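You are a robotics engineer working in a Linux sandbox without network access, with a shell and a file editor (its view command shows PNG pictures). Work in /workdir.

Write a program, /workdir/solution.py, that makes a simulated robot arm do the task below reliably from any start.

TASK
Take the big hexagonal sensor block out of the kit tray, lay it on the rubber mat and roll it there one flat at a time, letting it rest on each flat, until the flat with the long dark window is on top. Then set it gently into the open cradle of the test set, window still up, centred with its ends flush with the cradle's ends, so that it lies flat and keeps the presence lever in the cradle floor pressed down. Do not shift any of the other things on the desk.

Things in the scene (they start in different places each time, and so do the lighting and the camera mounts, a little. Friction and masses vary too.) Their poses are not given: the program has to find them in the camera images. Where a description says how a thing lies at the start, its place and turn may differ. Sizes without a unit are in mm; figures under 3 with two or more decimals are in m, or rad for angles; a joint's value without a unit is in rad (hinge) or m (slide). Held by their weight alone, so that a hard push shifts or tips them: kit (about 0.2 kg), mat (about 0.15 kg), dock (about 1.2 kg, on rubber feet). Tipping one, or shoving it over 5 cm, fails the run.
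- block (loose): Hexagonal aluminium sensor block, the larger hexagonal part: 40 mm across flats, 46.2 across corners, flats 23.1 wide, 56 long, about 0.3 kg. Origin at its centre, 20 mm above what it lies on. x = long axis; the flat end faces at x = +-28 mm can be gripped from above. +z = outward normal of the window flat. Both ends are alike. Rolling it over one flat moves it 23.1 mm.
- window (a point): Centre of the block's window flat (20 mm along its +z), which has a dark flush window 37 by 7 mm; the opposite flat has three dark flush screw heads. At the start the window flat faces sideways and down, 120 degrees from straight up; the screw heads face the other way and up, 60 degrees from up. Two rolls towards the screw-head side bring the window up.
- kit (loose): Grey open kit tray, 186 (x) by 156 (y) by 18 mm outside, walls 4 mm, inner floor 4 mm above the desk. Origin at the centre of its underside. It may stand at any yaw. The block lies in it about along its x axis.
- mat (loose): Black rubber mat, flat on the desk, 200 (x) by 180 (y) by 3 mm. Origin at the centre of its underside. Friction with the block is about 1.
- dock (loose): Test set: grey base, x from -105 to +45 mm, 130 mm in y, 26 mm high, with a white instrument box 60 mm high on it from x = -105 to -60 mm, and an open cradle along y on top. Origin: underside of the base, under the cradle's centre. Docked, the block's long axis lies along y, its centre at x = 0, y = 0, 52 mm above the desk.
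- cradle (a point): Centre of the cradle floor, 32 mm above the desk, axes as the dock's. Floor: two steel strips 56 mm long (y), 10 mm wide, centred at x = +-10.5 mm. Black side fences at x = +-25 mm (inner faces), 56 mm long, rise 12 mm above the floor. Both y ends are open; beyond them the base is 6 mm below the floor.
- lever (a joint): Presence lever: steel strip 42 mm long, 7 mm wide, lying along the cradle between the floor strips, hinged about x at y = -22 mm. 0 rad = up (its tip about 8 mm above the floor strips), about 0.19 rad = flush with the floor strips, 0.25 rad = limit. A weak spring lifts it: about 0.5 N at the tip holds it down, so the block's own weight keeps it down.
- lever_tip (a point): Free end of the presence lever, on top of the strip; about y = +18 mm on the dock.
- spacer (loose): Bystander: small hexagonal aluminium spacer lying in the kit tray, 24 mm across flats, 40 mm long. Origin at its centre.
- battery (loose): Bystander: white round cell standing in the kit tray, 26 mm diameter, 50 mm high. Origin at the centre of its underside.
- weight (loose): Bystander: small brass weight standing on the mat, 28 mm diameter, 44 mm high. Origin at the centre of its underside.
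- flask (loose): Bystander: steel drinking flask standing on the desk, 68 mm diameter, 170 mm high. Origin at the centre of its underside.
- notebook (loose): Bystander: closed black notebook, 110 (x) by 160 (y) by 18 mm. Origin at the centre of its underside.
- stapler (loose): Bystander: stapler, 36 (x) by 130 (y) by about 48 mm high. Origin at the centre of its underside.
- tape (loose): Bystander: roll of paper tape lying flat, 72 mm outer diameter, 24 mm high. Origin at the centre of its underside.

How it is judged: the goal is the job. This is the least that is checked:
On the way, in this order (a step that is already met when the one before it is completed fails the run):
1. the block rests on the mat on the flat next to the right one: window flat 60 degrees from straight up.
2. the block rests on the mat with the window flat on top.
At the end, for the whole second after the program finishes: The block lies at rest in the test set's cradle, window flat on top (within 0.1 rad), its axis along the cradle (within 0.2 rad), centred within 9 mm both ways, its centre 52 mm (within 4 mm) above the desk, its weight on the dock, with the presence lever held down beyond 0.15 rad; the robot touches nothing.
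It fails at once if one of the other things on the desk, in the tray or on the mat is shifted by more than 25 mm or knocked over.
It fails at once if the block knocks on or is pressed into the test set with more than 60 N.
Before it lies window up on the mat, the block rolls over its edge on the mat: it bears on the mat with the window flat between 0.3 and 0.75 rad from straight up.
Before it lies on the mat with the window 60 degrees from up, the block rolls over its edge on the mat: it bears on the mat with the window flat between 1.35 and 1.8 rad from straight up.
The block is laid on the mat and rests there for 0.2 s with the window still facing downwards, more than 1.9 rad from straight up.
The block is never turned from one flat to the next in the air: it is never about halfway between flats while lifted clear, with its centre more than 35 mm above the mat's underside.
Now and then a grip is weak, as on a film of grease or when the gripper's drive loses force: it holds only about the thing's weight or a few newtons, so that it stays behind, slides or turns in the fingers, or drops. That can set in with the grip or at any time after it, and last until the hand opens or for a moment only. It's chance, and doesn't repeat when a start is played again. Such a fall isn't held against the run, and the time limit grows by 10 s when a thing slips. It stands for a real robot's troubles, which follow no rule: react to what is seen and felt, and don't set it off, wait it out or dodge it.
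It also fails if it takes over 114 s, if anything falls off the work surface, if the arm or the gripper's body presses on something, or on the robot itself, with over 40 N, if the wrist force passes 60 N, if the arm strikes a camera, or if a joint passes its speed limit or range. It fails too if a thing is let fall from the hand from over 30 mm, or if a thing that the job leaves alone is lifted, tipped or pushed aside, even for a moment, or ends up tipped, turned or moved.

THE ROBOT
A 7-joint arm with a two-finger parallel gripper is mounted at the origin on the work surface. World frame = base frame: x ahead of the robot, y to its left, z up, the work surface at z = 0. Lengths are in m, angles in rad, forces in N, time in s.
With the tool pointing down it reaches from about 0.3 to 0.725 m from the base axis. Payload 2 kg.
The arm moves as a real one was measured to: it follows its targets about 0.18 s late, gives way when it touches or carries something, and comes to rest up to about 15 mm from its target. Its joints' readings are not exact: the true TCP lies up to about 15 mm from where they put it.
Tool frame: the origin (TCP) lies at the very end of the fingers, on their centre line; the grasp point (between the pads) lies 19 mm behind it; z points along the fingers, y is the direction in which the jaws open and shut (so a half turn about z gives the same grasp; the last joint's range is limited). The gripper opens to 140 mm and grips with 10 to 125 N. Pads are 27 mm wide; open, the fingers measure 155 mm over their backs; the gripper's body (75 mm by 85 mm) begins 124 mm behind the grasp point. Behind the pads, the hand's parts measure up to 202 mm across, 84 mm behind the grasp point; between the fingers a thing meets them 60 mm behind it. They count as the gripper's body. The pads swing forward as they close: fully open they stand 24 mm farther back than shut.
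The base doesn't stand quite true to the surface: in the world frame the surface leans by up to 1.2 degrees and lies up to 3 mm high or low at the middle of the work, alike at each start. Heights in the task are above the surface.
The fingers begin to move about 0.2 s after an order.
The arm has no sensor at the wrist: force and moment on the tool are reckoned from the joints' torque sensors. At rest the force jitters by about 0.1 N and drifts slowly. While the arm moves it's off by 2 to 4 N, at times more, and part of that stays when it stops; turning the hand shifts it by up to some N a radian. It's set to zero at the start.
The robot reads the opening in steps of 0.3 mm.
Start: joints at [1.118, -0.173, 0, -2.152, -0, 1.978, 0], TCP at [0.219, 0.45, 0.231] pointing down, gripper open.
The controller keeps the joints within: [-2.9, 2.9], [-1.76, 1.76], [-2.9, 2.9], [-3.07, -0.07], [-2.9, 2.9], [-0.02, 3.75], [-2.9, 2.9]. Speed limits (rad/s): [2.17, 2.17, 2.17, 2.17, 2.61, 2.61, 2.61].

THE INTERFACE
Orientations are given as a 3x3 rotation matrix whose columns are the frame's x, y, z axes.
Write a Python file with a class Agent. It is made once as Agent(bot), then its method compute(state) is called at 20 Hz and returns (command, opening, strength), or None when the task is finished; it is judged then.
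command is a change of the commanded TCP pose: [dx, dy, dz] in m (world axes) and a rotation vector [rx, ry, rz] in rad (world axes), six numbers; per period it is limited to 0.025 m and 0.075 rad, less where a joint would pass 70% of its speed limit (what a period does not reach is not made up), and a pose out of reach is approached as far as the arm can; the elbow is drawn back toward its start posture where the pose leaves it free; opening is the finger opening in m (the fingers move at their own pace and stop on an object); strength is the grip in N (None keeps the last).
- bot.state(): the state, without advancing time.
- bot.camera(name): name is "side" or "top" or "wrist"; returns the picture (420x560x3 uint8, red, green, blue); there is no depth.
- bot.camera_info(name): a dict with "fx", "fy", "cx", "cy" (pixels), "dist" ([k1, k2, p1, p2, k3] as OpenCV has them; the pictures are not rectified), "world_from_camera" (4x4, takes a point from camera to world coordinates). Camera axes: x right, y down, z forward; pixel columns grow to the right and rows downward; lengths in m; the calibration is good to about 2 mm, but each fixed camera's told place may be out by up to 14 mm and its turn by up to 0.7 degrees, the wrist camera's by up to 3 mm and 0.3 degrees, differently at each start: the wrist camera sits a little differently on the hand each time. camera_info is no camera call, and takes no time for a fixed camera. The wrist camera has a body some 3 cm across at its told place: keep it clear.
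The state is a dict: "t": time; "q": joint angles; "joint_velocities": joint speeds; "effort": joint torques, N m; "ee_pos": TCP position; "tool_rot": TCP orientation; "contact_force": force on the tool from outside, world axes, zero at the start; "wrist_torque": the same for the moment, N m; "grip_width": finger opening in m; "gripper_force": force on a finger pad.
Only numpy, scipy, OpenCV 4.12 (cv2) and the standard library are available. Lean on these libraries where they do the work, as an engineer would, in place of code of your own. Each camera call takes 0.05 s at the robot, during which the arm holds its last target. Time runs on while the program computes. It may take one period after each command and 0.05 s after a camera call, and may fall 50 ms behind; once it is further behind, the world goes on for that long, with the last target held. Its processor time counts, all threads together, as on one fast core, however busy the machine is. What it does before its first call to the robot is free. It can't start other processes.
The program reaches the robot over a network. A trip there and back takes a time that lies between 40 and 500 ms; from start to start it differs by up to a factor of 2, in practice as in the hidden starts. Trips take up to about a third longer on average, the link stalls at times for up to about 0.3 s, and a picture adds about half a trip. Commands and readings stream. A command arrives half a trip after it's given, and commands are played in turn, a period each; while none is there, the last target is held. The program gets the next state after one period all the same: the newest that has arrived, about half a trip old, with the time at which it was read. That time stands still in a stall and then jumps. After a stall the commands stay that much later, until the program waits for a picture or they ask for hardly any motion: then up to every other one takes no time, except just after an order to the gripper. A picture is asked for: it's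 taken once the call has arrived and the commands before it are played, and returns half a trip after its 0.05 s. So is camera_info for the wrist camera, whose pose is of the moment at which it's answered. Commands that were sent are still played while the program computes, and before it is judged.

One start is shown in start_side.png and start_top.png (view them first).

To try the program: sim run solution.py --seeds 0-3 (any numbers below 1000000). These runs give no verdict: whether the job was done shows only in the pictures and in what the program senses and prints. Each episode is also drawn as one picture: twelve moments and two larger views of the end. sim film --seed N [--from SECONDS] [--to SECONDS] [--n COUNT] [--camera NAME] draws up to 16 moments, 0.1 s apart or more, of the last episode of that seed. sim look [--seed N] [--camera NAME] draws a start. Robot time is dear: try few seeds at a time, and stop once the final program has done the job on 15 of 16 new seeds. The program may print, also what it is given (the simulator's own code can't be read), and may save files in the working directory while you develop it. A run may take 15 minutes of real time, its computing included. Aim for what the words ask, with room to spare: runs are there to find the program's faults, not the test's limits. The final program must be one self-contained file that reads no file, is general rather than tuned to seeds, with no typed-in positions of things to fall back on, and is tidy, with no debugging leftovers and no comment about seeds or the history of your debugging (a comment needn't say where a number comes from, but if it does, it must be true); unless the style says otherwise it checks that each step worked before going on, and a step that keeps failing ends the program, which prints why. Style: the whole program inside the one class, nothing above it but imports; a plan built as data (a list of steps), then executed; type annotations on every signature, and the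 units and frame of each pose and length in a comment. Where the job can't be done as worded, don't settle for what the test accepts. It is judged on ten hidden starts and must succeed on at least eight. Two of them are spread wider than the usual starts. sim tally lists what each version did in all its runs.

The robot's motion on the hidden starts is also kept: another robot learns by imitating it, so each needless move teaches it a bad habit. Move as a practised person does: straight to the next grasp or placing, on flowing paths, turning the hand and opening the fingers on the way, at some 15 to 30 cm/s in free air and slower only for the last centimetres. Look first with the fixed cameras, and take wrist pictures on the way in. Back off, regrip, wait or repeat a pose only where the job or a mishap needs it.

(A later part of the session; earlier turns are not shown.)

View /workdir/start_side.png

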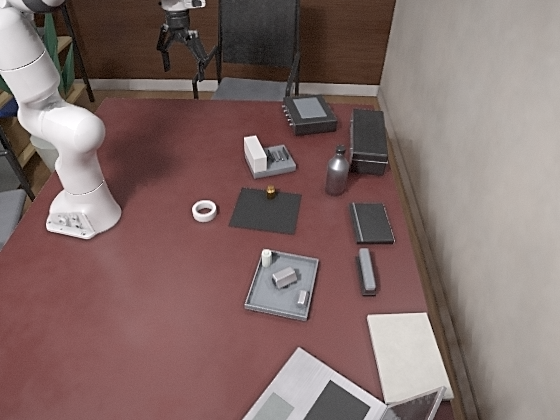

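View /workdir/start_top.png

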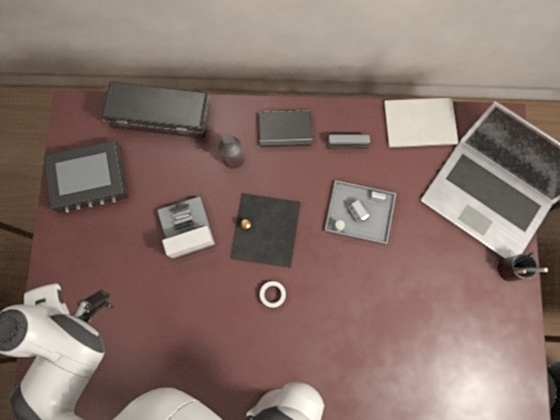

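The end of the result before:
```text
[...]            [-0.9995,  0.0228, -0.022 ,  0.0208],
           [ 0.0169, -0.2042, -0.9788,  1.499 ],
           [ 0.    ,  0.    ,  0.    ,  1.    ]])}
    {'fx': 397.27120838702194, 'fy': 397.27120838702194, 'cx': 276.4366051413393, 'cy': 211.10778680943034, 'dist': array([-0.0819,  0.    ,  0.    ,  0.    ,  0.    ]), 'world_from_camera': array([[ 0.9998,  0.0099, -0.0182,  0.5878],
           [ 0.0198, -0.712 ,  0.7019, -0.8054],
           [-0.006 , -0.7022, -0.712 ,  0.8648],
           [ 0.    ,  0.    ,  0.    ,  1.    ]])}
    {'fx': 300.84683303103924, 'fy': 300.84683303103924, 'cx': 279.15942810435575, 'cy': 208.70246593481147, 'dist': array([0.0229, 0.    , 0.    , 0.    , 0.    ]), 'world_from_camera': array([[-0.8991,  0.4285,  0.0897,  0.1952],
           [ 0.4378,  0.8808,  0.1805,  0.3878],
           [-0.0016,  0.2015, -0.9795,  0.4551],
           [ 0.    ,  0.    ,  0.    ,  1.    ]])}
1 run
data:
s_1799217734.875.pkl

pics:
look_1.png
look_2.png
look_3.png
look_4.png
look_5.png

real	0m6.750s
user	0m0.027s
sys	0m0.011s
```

```bash
cd /workdir; mv data/s_*.pkl data/seed0.pkl; sed -i 's/if n==0: print.*$/pass/; /print(c,t0/d' dev/probe0.py; sed -i "s/\['top','side','wrist'\]:/['top','side']:/" dev/probe0.py; for s in $(seq 1 23); do sim run dev/probe0.py --seeds $s-$s | head -1; mv data/s_*.pkl data/seed$s.pkl; done
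python3 -c "
import cv2,numpy as np,pickle
im=[pickle.load(open(f'data/seed{i}.pkl','rb'))['top'][:,:,::-1] for i in range(24)]
im=[i[70:350,60:500] for i in im]
cv2.imwrite('m.png',np.vstack([np.hstack(im[i:i+4]) for i in range(0,24,4)]))
"
```

View /workdir/m.png

```text
seed 1: ran (2.1 s)
seed 2: ran (1.98 s)
seed 3: ran (1.86 s)
seed 4: ran (1.83 s)
seed 5: ran (2.03 s)
seed 6: ran (2.02 s)
seed 7: ran (1.89 s)
seed 8: ran (1.92 s)
seed 9: ran (2.09 s)
seed 10: ran (1.98 s)
seed 11: ran (1.87 s)
seed 12: ran (2.13 s)
seed 13: ran (2.09 s)
seed 14: ran (2.02 s)
seed 15: ran (1.92 s)
seed 16: ran (1.96 s)
seed 17: ran (2.09 s)
seed 18: ran (1.83 s)
seed 19: ran (1.87 s)
seed 20: ran (2.04 s)
seed 21: ran (1.95 s)
seed 22: ran (1.94 s)
seed 23: ran (2.2 s)
```

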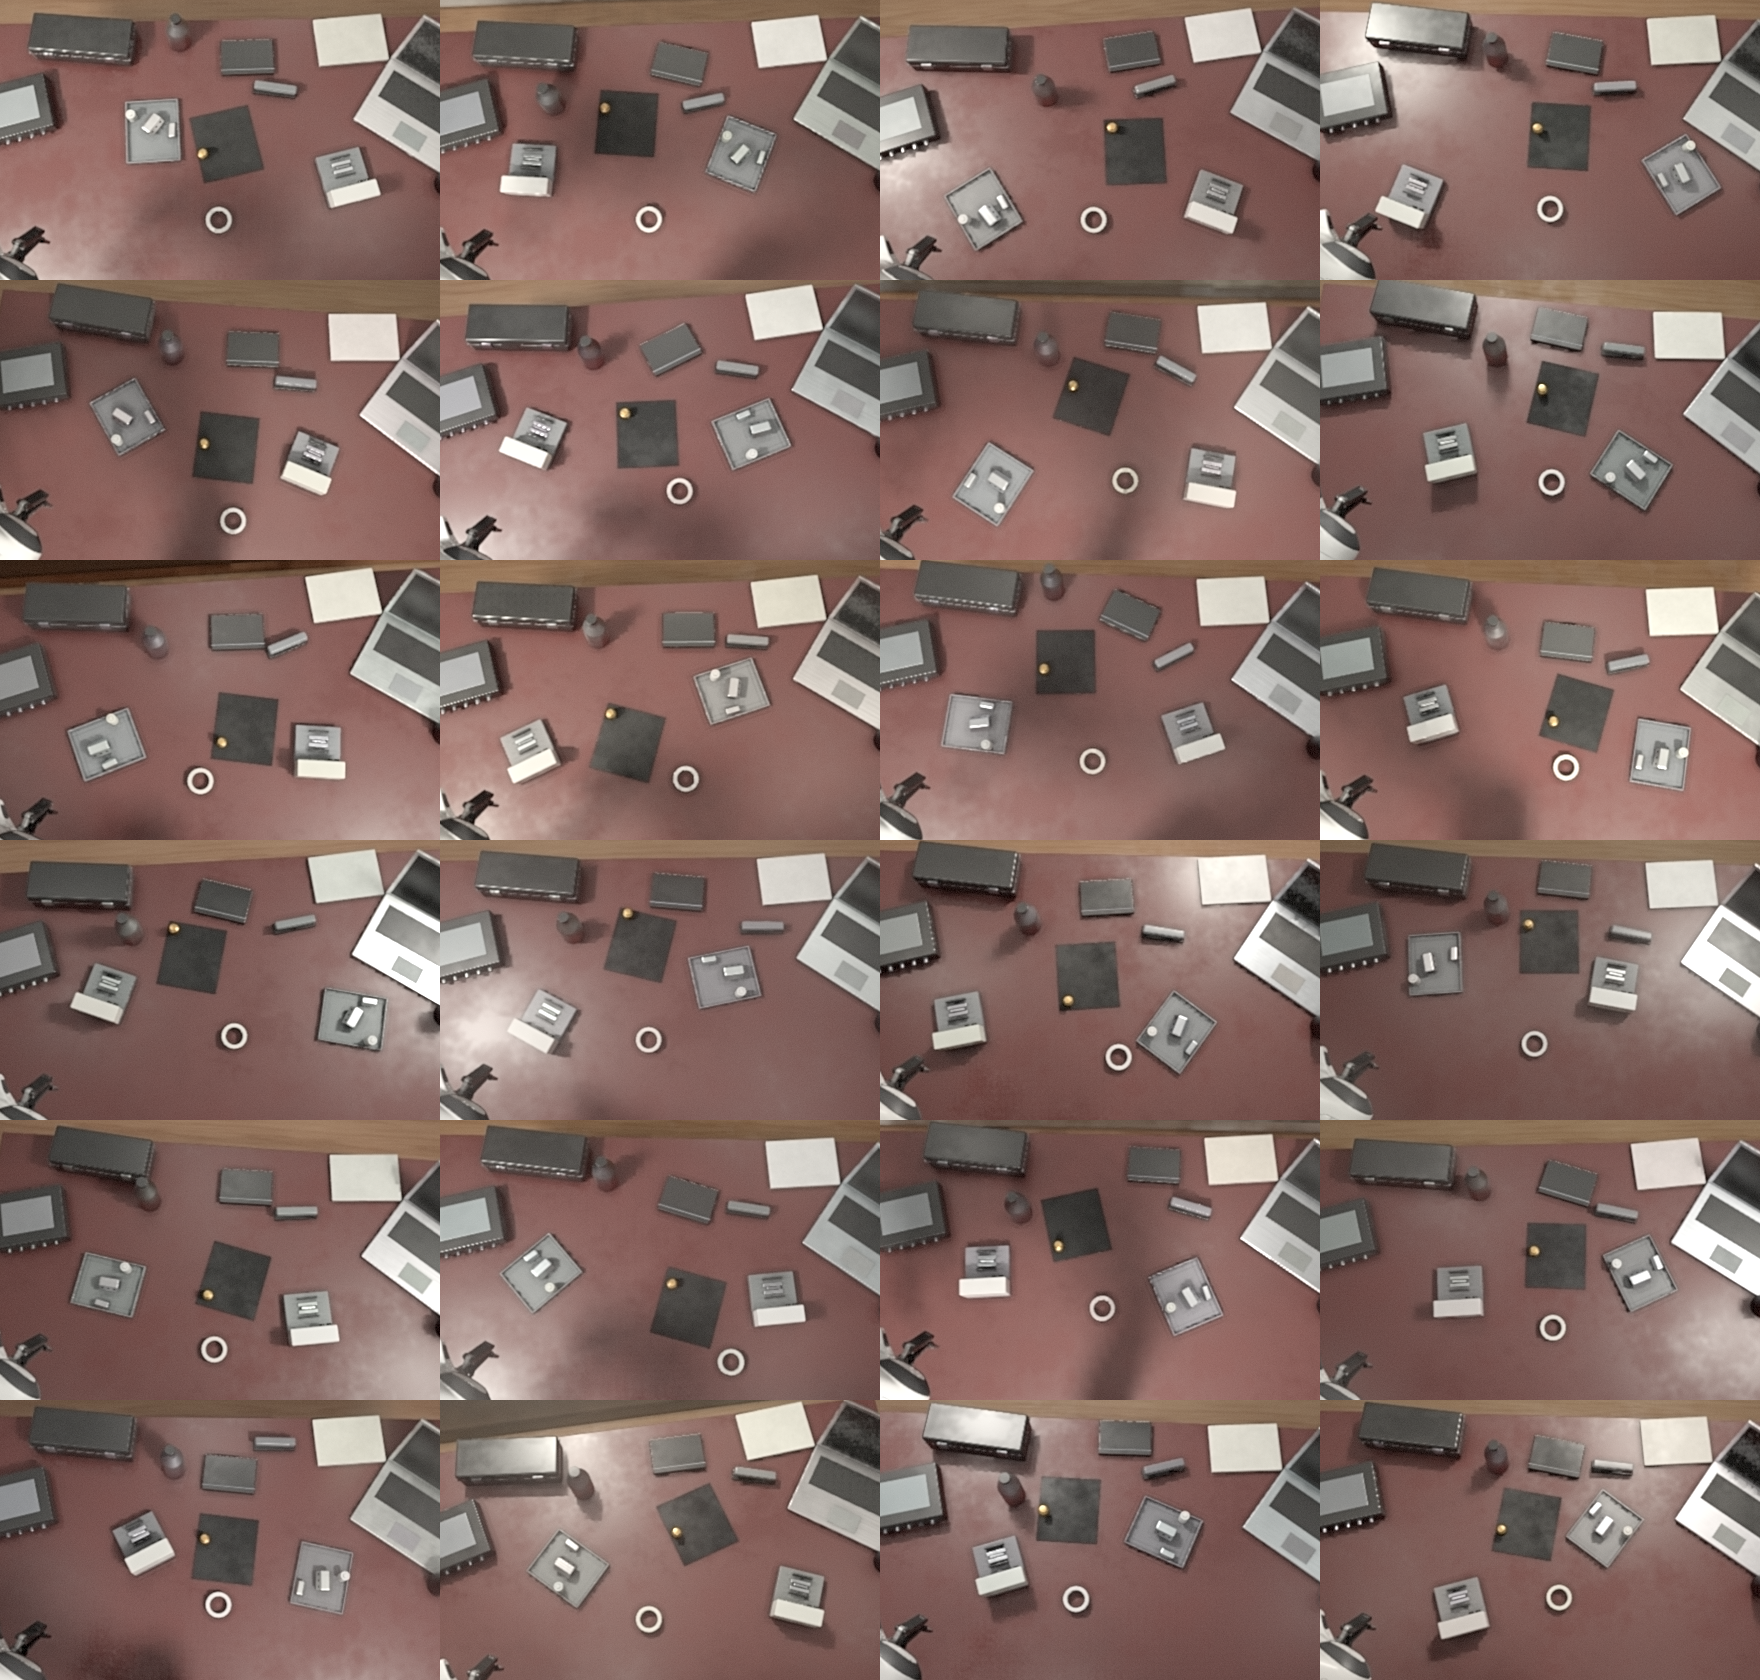

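```bash
cd /workdir; cat > dev/ortho.py <<'E'
import cv2,numpy as np,pickle
def proj(P,ci):
    T=np.linalg.inv(ci['world_from_camera']);p=P@T[:3,:3].T+T[:3,3]
    x=p[...,:2]/p[...,2:];r2=(x**2).sum(-1,keepdims=True);x=x*(1+ci['dist'][0]*r2)
    return x*[ci['fx'],ci['fy']]+[ci['cx'],ci['cy']]
def ortho(im,ci,z=0,res=.0025):
    X,Y=np.meshgrid(np.arange(.2,.95,res),np.arange(-.6,.6,res),indexing='ij')
    uv=proj(np.stack([X,Y,X*0+z],-1),ci).astype(np.float32)
    return cv2.remap(im,uv[...,0],uv[...,1],cv2.INTER_LINEAR)
if __name__=='__main__':
    rows=[]
    for s in [0,3,13,14,22]:
        d=pickle.load(open(f'data/seed{s}.pkl','rb'))
        o=ortho(d['top'],d['top_i']); f=o.astype(float)
        red=(f[...,0]-(f[...,1]+f[...,2])/2)
        rows.append(np.hstack([o[...,::-1],ortho(d['side'],d['side_i'])[...,::-1],np.dstack([np.clip(red*6+40,0,255).astype(np.uint8)]*3)]))
    cv2.imwrite('m.png',np.vstack(rows))
E
python3 dev/ortho.py
```

View /workdir/m.png

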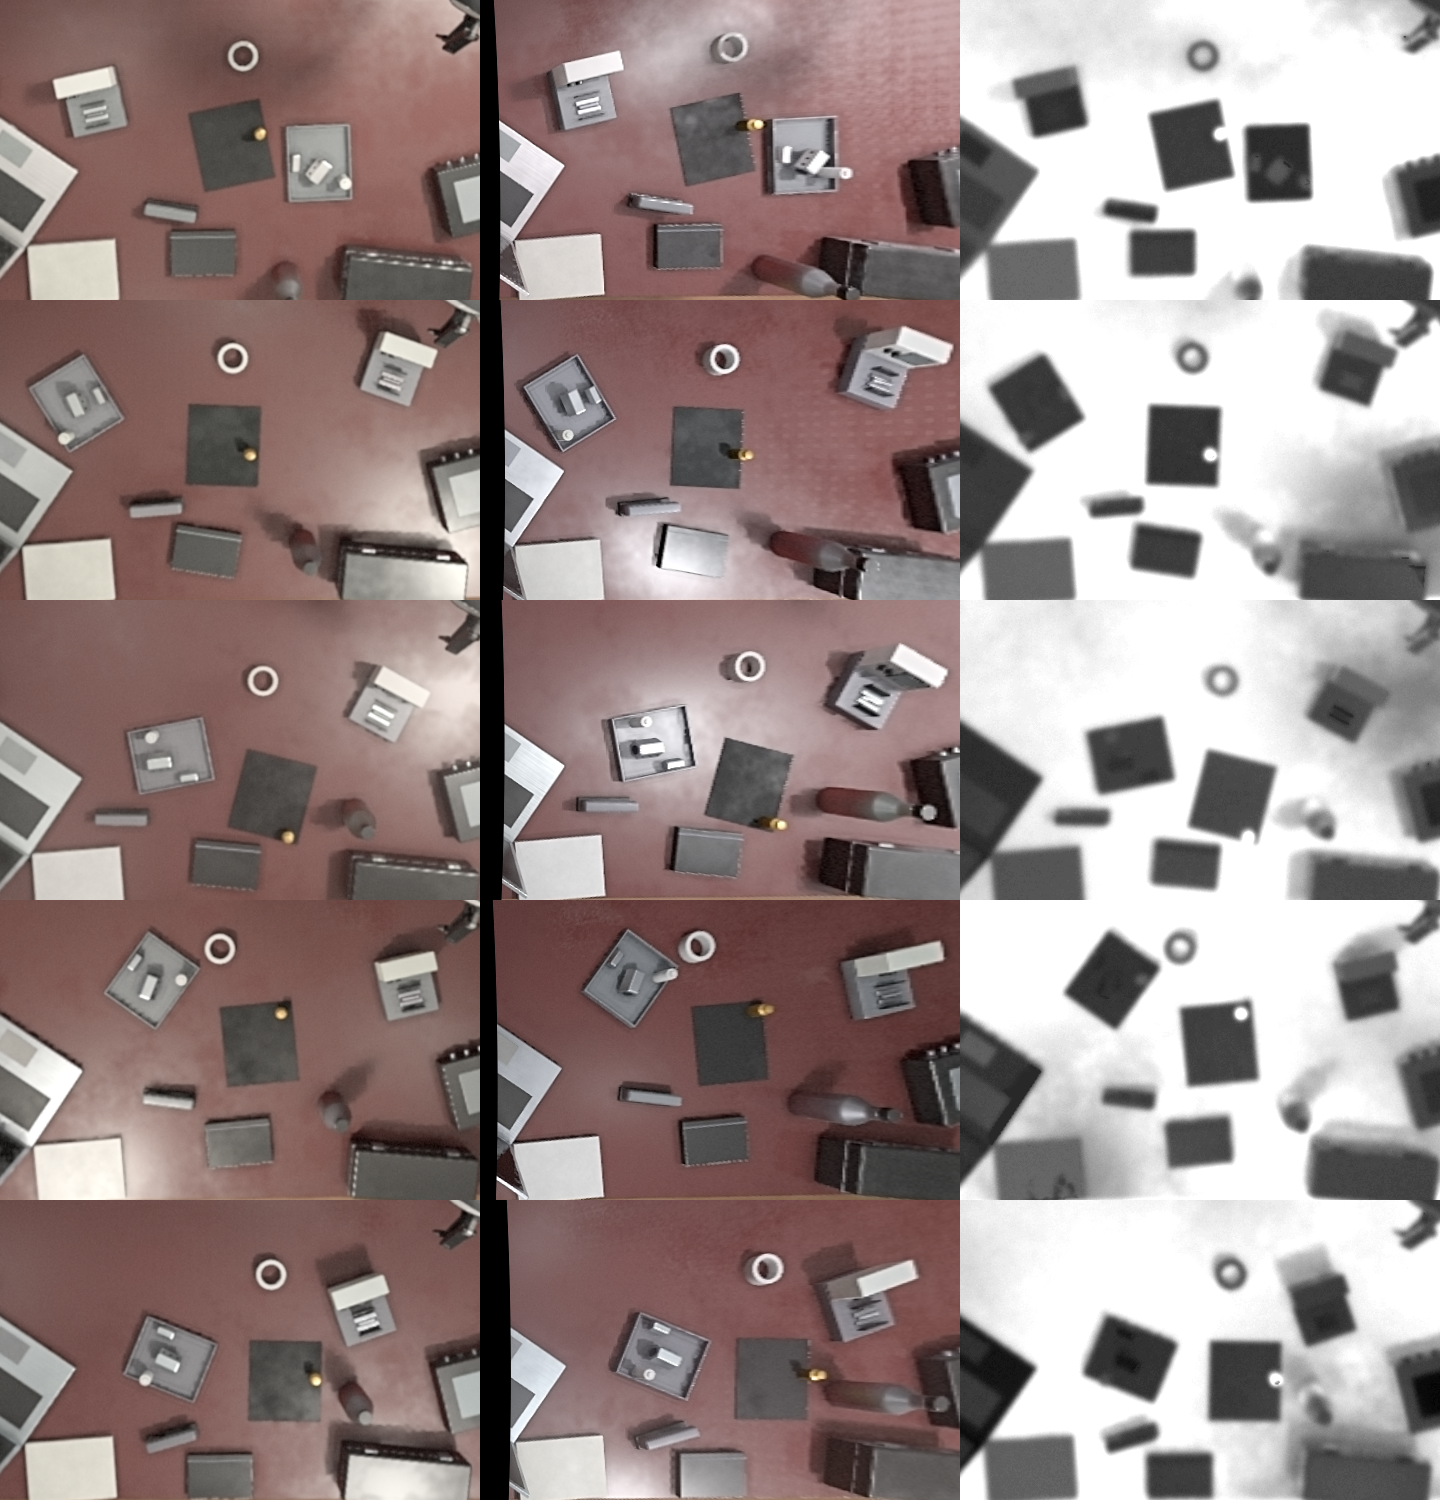

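```bash
cd /workdir; cat > dev/probe1.py <<'E'
import numpy as np, pickle
from scipy.spatial.transform import Rotation as Rot
def down(yaw,tilt=0):
    return (Rot.from_euler('z',yaw)*Rot.from_euler('x',np.pi)*Rot.from_euler('y',tilt))
class Agent:
    def __init__(s,bot):
        s.bot=bot; s.st=bot.state(); s.p=s.st['ee_pos'].copy(); s.R=Rot.from_matrix(s.st['tool_rot']); s.g=s.run(); s.log=[]; s.pics=[]; s.o=.09; s.tag=''
    def go(s,p,R,T,tag=''):
        s.tag=tag
        p0,R0=s.p.copy(),s.R; rv=(R*R0.inv()).as_rotvec(); n=int(T*20)
        for i in range(1,n+1):
            u=i/n; u=u*u*(3-2*u)
            pn=p0+u*(np.array(p)-p0); Rn=Rot.from_rotvec(rv*u)*R0
            c=np.r_[pn-s.p,(Rn*s.R.inv()).as_rotvec()]; s.p,s.R=pn,Rn
            yield c
    def wait(s,T):
        for i in range(int(T*20)): yield np.zeros(6)
    def pic(s):
        im=s.bot.camera('wrist'); st=s.bot.state(); ci=s.bot.camera_info('wrist'); s.pics.append((im,st,ci,s.bot.state()))
    def run(s):
        b=np.array([.625,.19]); y=.86; e=np.array([np.cos(y),np.sin(y)])
        yield from s.go([*(b+.03*e),.16],down(y),2.2); s.pic(); yield from s.wait(1); s.pic()
        yield from s.go([*b,.09],down(y),.8); yield from s.wait(1); s.pic()
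        s.o=.056
        yield from s.go([.48,-.355,.15],down(.25),3); yield from s.wait(1); s.pic()
        yield from s.go([.48,-.355,.10],down(.25),.6); yield from s.wait(1); s.pic()
        m=[.56,-.04]
        yield from s.go([*m,.06],down(1.4),2); yield from s.wait(1); s.pic()
        yield from s.go([*m,.06],down(1.4,.52),1); yield from s.wait(1); s.pic()
        yield from s.go([*m,.06],down(1.4,-.52),2); yield from s.wait(1); s.pic()
        yield from s.go([*m,.03],down(1.4),1); yield from s.wait(.5)
        f0=s.st['contact_force'][2]
        for i in range(100):
            yield from s.go(s.p-[0,0,.0007],s.R,.05)
            if s.st['contact_force'][2]-f0>15: break
        yield from s.wait(1); s.pic()
        yield from s.go(s.p+[0,0,.04],s.R,2); yield from s.wait(.5)
    def compute(s,st):
        s.st=st
        c=next(s.g,None)
        s.log.append(dict(st,cp=s.p.copy(),cR=s.R.as_matrix()))
        if c is None:
            pickle.dump((s.log,s.pics),open('/workdir/data/probe1.pkl','wb')); return None
        return c,s.o,40
E
sim run dev/probe1.py --seeds 0-0
python3 -c "
import cv2,numpy as np,pickle
from scipy.spatial.transform import Rotation as Rot
np.set_printoptions(precision=4,suppress=True,linewidth=200)
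log,pics=pickle.load(open('data/probe1.pkl','rb'))
im=[p[0][:,:,::-1] for p in pics]
cv2.imwrite('m.png',np.vstack([np.hstack(im[i:i+3]) for i in range(0,9,3)]))
for im,s0,ci,st in pics:
    T=np.eye(4);T[:3,:3]=st['tool_rot'];T[:3,3]=st['ee_pos'];X=np.linalg.inv(T)@ci['world_from_camera']
    print(s0['t'],st['t'],X[:3,3],Rot.from_matrix(X[:3,:3]).as_rotvec())
for l in log[::4]:
    print('%.2f'%l['t'],l['cp'],(l['ee_pos']-l['cp'])*1000,Rot.from_matrix(l['tool_rot']@l['cR'].T).as_rotvec(),l['contact_force'].round(1),l['grip_width'])
"
```

View /workdir/m.png

```text
seed 0: ran (33.11 s)
  peaks (forces smoothed over 0.04 s; joint_speed as a share of its limit): {'wrist_N': 21.53, 'joint_speed': 0.42}
seed 0 drawn, picture: /workdir/pics/film_25_0.png
1 run
2.4333 2.6 [-0.066   0.0058 -0.2232] [-0.1594  0.1568 -1.565 ]
3.9083 4.0667 [-0.066   0.0058 -0.2233] [-0.1594  0.1568 -1.565 ]
6.1667 6.325 [-0.066   0.0058 -0.2232] [-0.1594  0.1568 -1.565 ]
10.675 10.8333 [-0.066   0.0058 -0.2232] [-0.1594  0.1568 -1.565 ]
12.7333 12.8917 [-0.066   0.0058 -0.2232] [-0.1594  0.1568 -1.565 ]
16.2083 16.3667 [-0.066   0.0058 -0.2232] [-0.1594  0.1568 -1.565 ]
18.65 18.8167 [-0.066   0.0058 -0.2232] [-0.1594  0.1568 -1.565 ]
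22.1 22.4333 [-0.066   0.0058 -0.2232] [-0.1594  0.1568 -1.565 ]
28.9833 29.1333 [-0.066   0.0058 -0.2232] [-0.1594  0.1568 -1.565 ]
0.00 [0.2197 0.4496 0.2319] [-0.6495  0.3621  0.1098] [ 0.     -0.      0.0004] [0. 0. 0.] 0.13992
0.12 [0.2342 0.4415 0.2294] [-15.232    8.4975   2.5826] [ 0.0001 -0.      0.0092] [ 0.3 -0.2 -0. ] 0.13992
0.27 [0.2651 0.4243 0.2242] [-45.7963  25.5631   7.8054] [0.0002 0.     0.0272] [-0.5 -0.8 -0. ] 0.13992
0.53 [0.3085 0.4001 0.2168] [-75.0736  42.5436  14.9413] [0.0016 0.0031 0.026 ] [-2.9  0.9 -0.7] 0.0901
0.72 [0.3605 0.3711 0.208 ] [-100.8303   56.7365   21.3055] [0.0017 0.009  0.0328] [-1.6  2.9 -2.8] 0.0901
0.92 [0.4173 0.3395 0.1984] [-114.33     64.0078   23.7404] [0.0037 0.0104 0.0375] [-1.2  0.6 -0.8] 0.0901
1.12 [0.475  0.3073 0.1887] [-120.5013   62.8006   20.9198] [0.0076 0.0101 0.0381] [-0.9  1.6  0.2] 0.0901
1.32 [0.5299 0.2767 0.1794] [-123.508    59.6697   20.002 ] [0.0069 0.0044 0.04  ] [-1.9  2.5 -2.1] 0.0901
1.52 [0.5781 0.2498 0.1712] [-111.5745   48.5505   19.2919] [-0.0057 -0.0076  0.0371] [-1.3  0.3  0.5] 0.0901
1.73 [0.6157 0.2288 0.1649] [-95.2942  38.1472  16.7902] [-0.0103 -0.012   0.0279] [-1.4  1.6 -1.4] 0.0901
1.93 [0.6389 0.2159 0.161 ] [-68.5528  25.6946  11.7142] [-0.0089 -0.0201  0.0133] [ 0.7  0.9 -1.7] 0.0901
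2.12 [0.6446 0.2127 0.16  ] [-36.9236   7.9563   5.2125] [-0.0128 -0.0207 -0.0051] [-1.7  0.3 -1.2] 0.0901
2.81 [0.6446 0.2127 0.16  ] [-0.79   -5.5962 -0.192 ] [-0.0188 -0.0166 -0.0178] [-0.5 -0.9 -2. ] 0.0901
3.01 [0.6446 0.2127 0.16  ] [-0.8782 -4.6268 -0.1089] [-0.0161 -0.0157 -0.0171] [ 0.2 -0.3 -1.8] 0.0901
3.21 [0.6446 0.2127 0.16  ] [-1.2037 -3.2297 -0.6207] [-0.0103 -0.0132 -0.0166] [ 1.2 -1.7 -1.7] 0.0901
3.40 [0.6446 0.2127 0.16  ] [-1.4128 -1.7978 -0.9552] [-0.0043 -0.011  -0.0161] [-0.8 -1.1 -0.2] 0.0901
3.60 [0.6444 0.2125 0.1592] [-1.4324  0.0292 -0.4356] [ 0.0017 -0.0089 -0.0155] [-1.3 -0.5 -1.4] 0.0901
4.27 [0.64   0.2075 0.1438] [ 2.5675  7.4967 14.7182] [ 0.0118 -0.0056 -0.0146] [ 0.1 -0.4 -0.8] 0.0901
4.47 [0.633  0.1992 0.1185] [ 9.4762 15.7423 39.5295] [ 0.0123 -0.0046 -0.0141] [ 0.2 -0.7 -0.3] 0.0901
4.67 [0.6268 0.1921 0.0965] [13.707  18.3442 51.2082] [ 0.0085  0.0035 -0.0174] [-0.3  2.1 -0.2] 0.0901
4.87 [0.625 0.19  0.09 ] [11.2517 11.8641 31.335 ] [ 0.0046  0.0072 -0.0255] [-0.7 -0.5 -0.2] 0.0901
5.07 [0.625 0.19  0.09 ] [5.2633 4.4442 7.2148] [ 0.0019  0.01   -0.0292] [ 0.6 -0.3 -0.5] 0.0901
5.27 [0.625 0.19  0.09 ] [ 2.7637  2.4231 -0.6033] [ 0.0017  0.0104 -0.0284] [ 0.1 -0.7  1.1] 0.0901
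5.47 [0.625 0.19  0.09 ] [ 3.1143  3.2782 -0.769 ] [ 0.0028  0.0091 -0.0254] [-0.  -0.2  0.5] 0.0901
5.67 [0.625 0.19  0.09 ] [ 3.1768  3.3531 -0.9511] [ 0.0033  0.0091 -0.0232] [ 0.4 -0.6  0.1] 0.0901
5.87 [0.6249 0.1896 0.09  ] [ 3.3389  3.6852 -1.1814] [ 0.0036  0.0093 -0.021 ] [ 0.7  0.1 -0.1] 0.0901
6.53 [0.6221 0.1793 0.0912] [ 6.079  14.0516 -2.5702] [ 0.0046  0.0096 -0.0065] [ 1.   0.1 -0.7] 0.0901
6.72 [0.6162 0.1569 0.0936] [12.3306 35.3867 -5.0493] [0.0044 0.0095 0.0176] [ 1.1  2.3 -1.6] 0.08215
6.93 [0.6075 0.1243 0.0972] [20.9288 57.8141 -8.4627] [0.0038 0.0097 0.0404] [ 0.6  2.2 -0.9] 0.055915
7.12 [0.5967 0.0835 0.1017] [ 28.4585  78.0457 -11.0699] [0.0043 0.0104 0.0576] [0.2 2.9 1.2] 0.055915
7.33 [0.5841 0.0364 0.1069] [ 34.2017  92.1674 -12.1728] [0.0045 0.0109 0.0702] [ 0.2  1.1 -2.1] 0.055915
7.53 [ 0.5705 -0.015   0.1126] [ 37.6114  98.8848 -12.5664] [0.004  0.0115 0.0786] [ 2.   2.3 -1.2] 0.055915
7.73 [ 0.5561 -0.0689  0.1185] [ 39.3096 103.4633 -12.9897] [0.0039 0.0121 0.0853] [ 1.   2.8 -1.4] 0.055915
7.92 [ 0.5417 -0.1232  0.1245] [ 39.8215 106.8762 -13.3005] [0.0042 0.0122 0.0905] [ 1.  -0.8 -3.5] 0.055915
8.13 [ 0.5276 -0.1761  0.1303] [ 38.0626 102.4541 -12.7093] [0.0047 0.01   0.0867] [ 1.1  0.2 -1.2] 0.055915
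8.33 [ 0.5144 -0.2257  0.1358] [ 36.8256  96.8153 -12.2659] [0.004  0.0035 0.0815] [ 1.8 -0.3  0.5] 0.055915
8.53 [ 0.5027 -0.2698  0.1406] [ 34.3826  87.3726 -12.1431] [ 0.0004 -0.0044  0.0728] [ 3.6  3.3 -1.5] 0.055915
8.72 [ 0.4928 -0.3068  0.1447] [ 27.8183  79.7302 -13.8828] [-0.0029 -0.0071  0.0652] [ 3.1 -1.  -1.3] 0.055915
8.93 [ 0.4855 -0.3345  0.1477] [ 16.9743  62.0651 -10.6347] [-0.0063 -0.0091  0.0458] [-0.1 -0.8 -1.7] 0.055915
9.13 [ 0.4811 -0.351   0.1496] [ 8.6502 43.9438 -3.8823] [-0.0106 -0.0115  0.0262] [ 1.3  0.6 -0.8] 0.055915
9.33 [ 0.48  -0.355  0.15 ] [ 1.0315 20.6251 -0.623 ] [-0.0157 -0.0085  0.0024] [ 2.9  0.2 -1.2] 0.055915
9.53 [ 0.48  -0.355  0.15 ] [-3.8119  3.5137 -0.087 ] [-0.0191 -0.0038 -0.0148] [ 2.8 -1.3 -0.6] 0.055915
9.73 [ 0.48  -0.355  0.15 ] [-3.7877 -0.7782 -0.2445] [-0.0183 -0.0026 -0.0191] [ 1.8 -2.6 -0.8] 0.055915
9.93 [ 0.48  -0.355  0.15 ] [-1.9928  0.8757 -0.3   ] [-0.0158 -0.004  -0.0159] [ 0.6 -2.8  1.7] 0.055915
10.13 [ 0.48  -0.355  0.15 ] [-1.2503  1.5483 -0.4187] [-0.0132 -0.0057 -0.0152] [ 1.4 -1.4  0.7] 0.055915
10.32 [ 0.48  -0.355  0.149] [-0.8976  1.8219  0.3958] [-0.0109 -0.0071 -0.0153] [ 1.4 -2.4  0.6] 0.055915
11.03 [ 0.48   -0.355   0.1312] [ 0.0363  2.6704 17.9597] [-0.0063 -0.0102 -0.015 ] [ 1.3 -1.6  0.4] 0.055915
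11.23 [ 0.48   -0.355   0.1078] [-0.0909  3.152  40.0706] [-0.0046 -0.0088 -0.0146] [ 0.4 -2.  -0.2] 0.055915
11.43 [ 0.48  -0.355  0.1  ] [-0.5871  2.792  35.0834] [-0.      0.0014 -0.0148] [ 2.4 -0.6  0. ] 0.055915
11.62 [ 0.48  -0.355  0.1  ] [ 0.6007  0.5853 13.2984] [-0.001   0.0079 -0.0147] [ 1.3 -1.2  0.5] 0.055915
11.82 [ 0.48  -0.355  0.1  ] [0.949  0.0969 0.2563] [ 0.0006  0.0121 -0.0144] [ 2.6 -0.7 -1.2] 0.055915
12.03 [ 0.48  -0.355  0.1  ] [ 1.6444  0.1358 -0.101 ] [ 0.002   0.0096 -0.0146] [ 3.1 -1.8 -1.2] 0.055915
12.23 [ 0.48  -0.355  0.1  ] [ 2.0387  0.4832 -0.2506] [ 0.0038  0.008  -0.0147] [ 2.4 -1.3 -0.8] 0.055915
12.43 [ 0.4801 -0.3544  0.0999] [ 2.2375  0.3437 -0.335 ] [ 0.0057  0.0067 -0.0167] [ 1.  -0.6 -0.4] 0.055915
13.08 [ 0.4834 -0.3415  0.0983] [ -0.5023 -11.9431   1.0779] [ 0.0087  0.0047 -0.064 ] [ 2.9 -0.8  0.3] 0.055915
13.29 [ 0.4903 -0.3143  0.0948] [ -6.144  -37.3141   4.4376] [ 0.0096  0.0046 -0.1598] [ 0.5 -4.5 -0.7] 0.055915
13.49 [ 0.4999 -0.2768  0.0901] [ -9.125  -63.3019   7.1554] [ 0.0118  0.0051 -0.2554] [-0.2 -2.3 -0.2] 0.055915
13.68 [ 0.5111 -0.2327  0.0845] [-11.8805 -82.7513   7.649 ] [ 0.0144  0.0072 -0.3269] [ 0.7 -3.2 -0.3] 0.055915
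13.89 [ 0.523  -0.1857  0.0785] [-12.3028 -89.0632   8.4645] [ 0.0158  0.0087 -0.3589] [ 0.4 -1.4 -0.4] 0.055915
14.09 [ 0.5347 -0.1397  0.0727] [-12.2443 -88.145    9.1392] [ 0.0161  0.0096 -0.3672] [-1.  -1.7 -0.5] 0.055915
14.29 [ 0.5452 -0.0984  0.0674] [-11.7305 -80.5795   8.5617] [ 0.0159  0.0103 -0.3483] [-0.1 -0.4 -1.3] 0.055915
14.49 [ 0.5535 -0.0656  0.0632] [-10.3907 -66.786    7.3513] [ 0.0153  0.0105 -0.3044] [-0.1 -0.  -0.9] 0.055915
14.69 [ 0.5587 -0.045   0.0606] [ -8.5317 -47.4232   7.521 ] [ 0.0133  0.0087 -0.2335] [-0.8 -0.7 -1.3] 0.055915
14.89 [ 0.56 -0.04  0.06] [ -4.6876 -20.3802   7.3604] [ 0.0112  0.0061 -0.1336] [-1.1  0.2 -0.2] 0.055915
15.09 [ 0.56 -0.04  0.06] [-2.2314 -0.7222  4.7183] [ 0.0102  0.0056 -0.0589] [-2.6  1.   1. ] 0.055915
15.28 [ 0.56 -0.04  0.06] [-1.7485  4.8281  3.0148] [ 0.0108  0.006  -0.0346] [-1.4 -1.  -0.3] 0.055915
15.49 [ 0.56 -0.04  0.06] [-1.7623  3.4739  2.7946] [ 0.0095  0.0059 -0.0291] [-3.2 -0.5 -0.5] 0.055915
15.69 [ 0.56 -0.04  0.06] [-1.8183  2.3986  2.6138] [ 0.0074  0.0061 -0.0274] [ 0.2  0.7 -1.3] 0.055915
15.89 [ 0.56 -0.04  0.06] [-1.8279  2.1077  2.4453] [ 0.0016  0.0069 -0.0261] [-1.3  1.6 -1.1] 0.055915
16.57 [ 0.56 -0.04  0.06] [-1.8429  1.2651  2.2001] [-0.0782  0.0212 -0.0242] [-1.6  2.3 -0.6] 0.055915
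16.77 [ 0.56 -0.04  0.06] [-1.6441  0.2422  2.2399] [-0.2158  0.0455 -0.0204] [-2.   2.3 -2.1] 0.055915
16.97 [ 0.56 -0.04  0.06] [-0.4096  2.7243  2.7321] [-0.3085  0.0652 -0.017 ] [-3.3  0.7 -0.7] 0.055915
17.15 [ 0.56 -0.04  0.06] [2.3477 1.2756 3.4133] [-0.3069  0.0629 -0.0223] [-2.9  1.8 -0.7] 0.055915
17.37 [ 0.56 -0.04  0.06] [-2.668  -5.6514  0.0832] [-0.1879  0.0448 -0.0279] [ 0.1 -0.9  0.8] 0.055915
17.57 [ 0.56 -0.04  0.06] [-9.0877 -8.4841 -3.0466] [-0.0786  0.0291 -0.0259] [-1.6  1.1 -1.9] 0.055915
17.77 [ 0.56 -0.04  0.06] [-8.8199 -9.2747 -4.1497] [-0.0366  0.0195 -0.0202] [-3.4  1.9  0.8] 0.055915
17.95 [ 0.56 -0.04  0.06] [-6.8374 -5.972  -3.2385] [-0.0325  0.0161 -0.0144] [-1.1 -0.2  1.9] 0.055915
18.16 [ 0.56 -0.04  0.06] [-6.0667 -4.6263 -2.694 ] [-0.0321  0.0147 -0.0121] [-0.6  0.2  1.8] 0.055915
18.36 [ 0.56 -0.04  0.06] [-6.0671 -4.6213 -2.6974] [-0.0302  0.0144 -0.0121] [-0.8 -0.6  1.7] 0.055915
19.02 [ 0.56 -0.04  0.06] [-6.0687 -4.6189 -2.6958] [ 0.0119  0.0068 -0.0122] [-0.7 -0.9  1.6] 0.055915
19.22 [ 0.56 -0.04  0.06] [-5.8946 -4.2002 -2.5669] [ 0.1002 -0.0092 -0.0119] [-0.8  0.3  1.7] 0.055915
19.41 [ 0.56 -0.04  0.06] [-3.7388 -1.3466 -2.6424] [ 0.2129 -0.0338 -0.0014] [-2.1 -0.8  0.3] 0.055915
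19.62 [ 0.56 -0.04  0.06] [ 0.7155 -0.9765 -4.677 ] [ 0.2777 -0.0441  0.0126] [-2.2 -0.4  1.4] 0.055915
19.82 [ 0.56 -0.04  0.06] [ 5.8022  2.4024 -2.9899] [ 0.3112 -0.0446  0.0213] [-3.2 -1.9 -0. ] 0.055915
20.01 [ 0.56 -0.04  0.06] [ 6.2514  4.8943 -2.0684] [ 0.3235 -0.0394  0.0245] [-1.9  0.2 -1. ] 0.055915
20.21 [ 0.56 -0.04  0.06] [ 4.5579  6.2249 -2.9019] [ 0.3048 -0.0384  0.0253] [-2.4 -1.1 -0.7] 0.055915
20.42 [ 0.56 -0.04  0.06] [-2.4433  8.6486 -2.3665] [ 0.2618 -0.0352  0.0263] [ 0.9  0.1 -2. ] 0.055915
20.62 [ 0.56 -0.04  0.06] [-7.7628  9.233  -0.4749] [ 0.2018 -0.0242  0.0235] [-0.1  0.3 -2.5] 0.055915
20.82 [ 0.56 -0.04  0.06] [-8.4698  8.8201 -1.3748] [ 0.1182 -0.0089  0.0189] [-2.7 -0.9 -0.6] 0.055915
21.02 [ 0.56 -0.04  0.06] [-7.4147  8.5405 -3.5333] [0.0558 0.0023 0.0145] [-1.8  1.  -1.1] 0.055915
21.22 [ 0.56 -0.04  0.06] [-5.5221  7.7413 -4.4071] [0.037  0.0044 0.0105] [-2.2  0.8  0.1] 0.055915
21.41 [ 0.56 -0.04  0.06] [-4.0986  5.1566 -3.1942] [0.0328 0.0019 0.0075] [-1.7  1.6 -1.4] 0.055915
21.62 [ 0.56 -0.04  0.06] [-3.6886  3.9553 -2.5305] [0.0293 0.0008 0.007 ] [-2.1  1.6 -4.3] 0.055915
21.82 [ 0.56   -0.04    0.0598] [-3.4919  3.5532 -1.8614] [0.0226 0.0008 0.0078] [-1.1  2.8 -3.6] 0.055915
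22.63 [ 0.56   -0.04    0.0553] [-3.1801  2.447   3.3937] [-0.0589  0.0126  0.0084] [-2.3  1.9 -3.5] 0.055915
22.84 [ 0.56   -0.04    0.0472] [-2.7839  0.8658 11.5831] [-0.197   0.0347  0.0061] [-3.2  2.7 -1.6] 0.055915
23.04 [ 0.56   -0.04    0.0385] [ 4.8416  2.3018 15.5822] [-0.2954  0.0426 -0.0111] [-3.1 -0.7 -1.6] 0.055915
23.23 [ 0.56   -0.04    0.0318] [ 9.748   0.7779 11.409 ] [-0.2857  0.0485 -0.021 ] [-1.7  2.5 -0.5] 0.055915
23.44 [ 0.56 -0.04  0.03] [ 9.5198 -6.2185  4.698 ] [-0.1687  0.035  -0.0284] [-1.7  1.4 -0.3] 0.055915
23.63 [ 0.56 -0.04  0.03] [ 7.1022 -9.8754 -0.9474] [-0.0636  0.0196 -0.0292] [-2.7 -0.2  0.6] 0.055915
23.81 [ 0.56 -0.04  0.03] [  5.5667 -10.5287  -3.3651] [-0.0284  0.014  -0.0241] [-1.   0.6 -0.5] 0.055915
24.04 [ 0.56   -0.04    0.0279] [ 5.599  -5.3443 -1.2487] [-0.0224  0.0124 -0.0164] [-0.2 -0.2 -2.5] 0.055915
24.06 [ 0.56   -0.04    0.0251] [ 5.6214 -5.1084  1.5933] [-0.0223  0.0123 -0.016 ] [-0.8 -0.9 -3.3] 0.055915
24.44 [ 0.56   -0.04    0.0223] [ 5.4514 -4.3915  4.2886] [-0.022   0.0119 -0.015 ] [-0.6 -2.  -0.3] 0.055915
24.64 [ 0.56   -0.04    0.0195] [ 5.1536 -4.3599  6.4918] [-0.022   0.0114 -0.015 ] [-1.8 -0.1  0.4] 0.055915
24.84 [ 0.56   -0.04    0.0167] [ 4.3032 -4.2601  7.8987] [-0.0219  0.0107 -0.0149] [-1.9  0.4 -0.1] 0.055915
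25.04 [ 0.56   -0.04    0.0139] [ 3.4054 -4.1596  9.2257] [-0.0218  0.01   -0.0148] [-1.4 -0.8 -0.7] 0.055915
25.24 [ 0.56   -0.04    0.0111] [ 2.5759 -4.0677 10.627 ] [-0.0218  0.0091 -0.0147] [-1.9 -0.3 -0.8] 0.055915
25.44 [ 0.56   -0.04    0.0083] [ 1.7723 -4.0217 12.0046] [-0.0217  0.0083 -0.0147] [-0.4  1.   0.1] 0.055915
25.64 [ 0.56   -0.04    0.0055] [ 1.3849 -3.9866 12.5929] [-0.0216  0.0079 -0.0146] [-1.2  0.6  1.1] 0.055915
25.84 [ 0.56   -0.04    0.0027] [ 1.2864 -4.0039 12.42  ] [-0.0216  0.008  -0.0146] [-2.2  0.8  1. ] 0.055915
26.04 [ 0.56   -0.04   -0.0001] [ 1.3005 -4.0125 12.265 ] [-0.0216  0.0081 -0.0145] [-1.2  1.5  3.4] 0.055915
26.24 [ 0.56   -0.04   -0.0029] [ 1.34   -4.0359 12.2716] [-0.0215  0.0081 -0.0145] [-2.7 -0.3  0. ] 0.055915
26.43 [ 0.56   -0.04   -0.0057] [ 1.4951 -4.0338 14.3868] [-0.0215  0.0076 -0.0144] [-5.4 -0.2  3.7] 0.055915
26.64 [ 0.56   -0.04   -0.0085] [ 1.4352 -4.0271 17.148 ] [-0.0215  0.0077 -0.0144] [-5.2 -0.5  4. ] 0.055915
26.84 [ 0.56   -0.04   -0.0113] [ 1.4488 -4.0247 19.8783] [-0.0215  0.0075 -0.0144] [-5.7 -0.9  6.3] 0.055915
26.92 [ 0.56   -0.04   -0.0141] [ 1.4487 -4.0392 22.6398] [-0.0215  0.0074 -0.0144] [-6.2 -0.9  6.9] 0.055915
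27.24 [ 0.56   -0.04   -0.0169] [ 1.4829 -4.0248 25.3161] [-0.0215  0.0069 -0.0144] [-6.9  0.  10.4] 0.055915
27.44 [ 0.56   -0.04   -0.0197] [ 1.4965 -4.0304 28.0406] [-0.0215  0.0066 -0.0144] [-7.4  0.  12.6] 0.055915
27.64 [ 0.56   -0.04   -0.0204] [ 1.5217 -4.0293 28.6716] [-0.0215  0.0063 -0.0144] [-8.5  0.4 14.7] 0.055915
27.84 [ 0.56   -0.04   -0.0204] [ 1.5424 -4.0227 28.5998] [-0.0215  0.006  -0.0144] [-9.6  0.4 17. ] 0.055915
28.04 [ 0.56   -0.04   -0.0204] [ 1.5619 -4.0206 28.5416] [-0.0215  0.0058 -0.0144] [-10.7   0.4  19.1] 0.055915
28.24 [ 0.56   -0.04   -0.0204] [ 1.571  -4.0295 28.5497] [-0.0215  0.0058 -0.0144] [-10.7   0.5  19. ] 0.055915
28.42 [ 0.56   -0.04   -0.0204] [ 1.5619 -4.028  28.5391] [-0.0215  0.0058 -0.0144] [-10.8   0.6  19.2] 0.055915
29.23 [ 0.56   -0.04   -0.0198] [ 1.5652 -4.019  27.9012] [-0.0214  0.0058 -0.0145] [-10.6   0.6  19. ] 0.055915
29.43 [ 0.56   -0.04   -0.0172] [ 1.567  -4.027  25.3008] [-0.0215  0.0058 -0.0145] [-10.6   0.5  19.1] 0.055915
29.63 [ 0.56  -0.04  -0.013] [ 1.5819 -4.0234 21.1577] [-0.0214  0.0057 -0.0145] [-10.6   0.5  18.1] 0.055915
29.82 [ 0.56   -0.04   -0.0077] [ 1.6137 -4.0286 15.9786] [-0.0214  0.0056 -0.0145] [-10.1   0.9  16.4] 0.055915
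30.03 [ 0.56   -0.04   -0.0019] [ 1.6291 -4.025  10.2235] [-0.0214  0.0055 -0.0145] [-9.4  0.8 13.7] 0.055915
30.15 [ 0.56   -0.04    0.0041] [ 1.6538 -4.0214  4.3172] [-0.0214  0.0054 -0.0145] [-8.9  0.7 12. ] 0.055915
30.43 [ 0.56   -0.04    0.0097] [ 1.6771 -4.0224 -1.1951] [-0.0213  0.0052 -0.0145] [-8.   0.6  9.5] 0.055915
30.63 [ 0.56   -0.04    0.0144] [ 1.6916 -4.0213 -5.8644] [-0.0213  0.0052 -0.0146] [-7.2  0.6  6.8] 0.055915
30.82 [ 0.56   -0.04    0.0179] [ 1.6611 -4.0062 -9.1954] [-0.0213  0.0052 -0.0146] [-5.7  0.7  4.3] 0.055915
31.03 [ 0.56   -0.04    0.0195] [  1.7188  -4.0103 -10.6988] [-0.0212  0.005  -0.0146] [-2.4 -0.4  0. ] 0.055915
31.23 [ 0.56   -0.04    0.0196] [ 2.5079 -4.0011 -9.4037] [-0.0213  0.0026 -0.0145] [-1.3 -0.  -2.2] 0.055915
31.43 [ 0.56   -0.04    0.0196] [ 4.2353 -4.0773 -6.3627] [-0.0215 -0.0028 -0.0146] [-2.   0.6 -1.5] 0.055915
31.62 [ 0.56   -0.04    0.0196] [ 5.0916 -4.1351 -4.842 ] [-0.0217 -0.0054 -0.0146] [-3.6  0.4 -0.8] 0.055915
```

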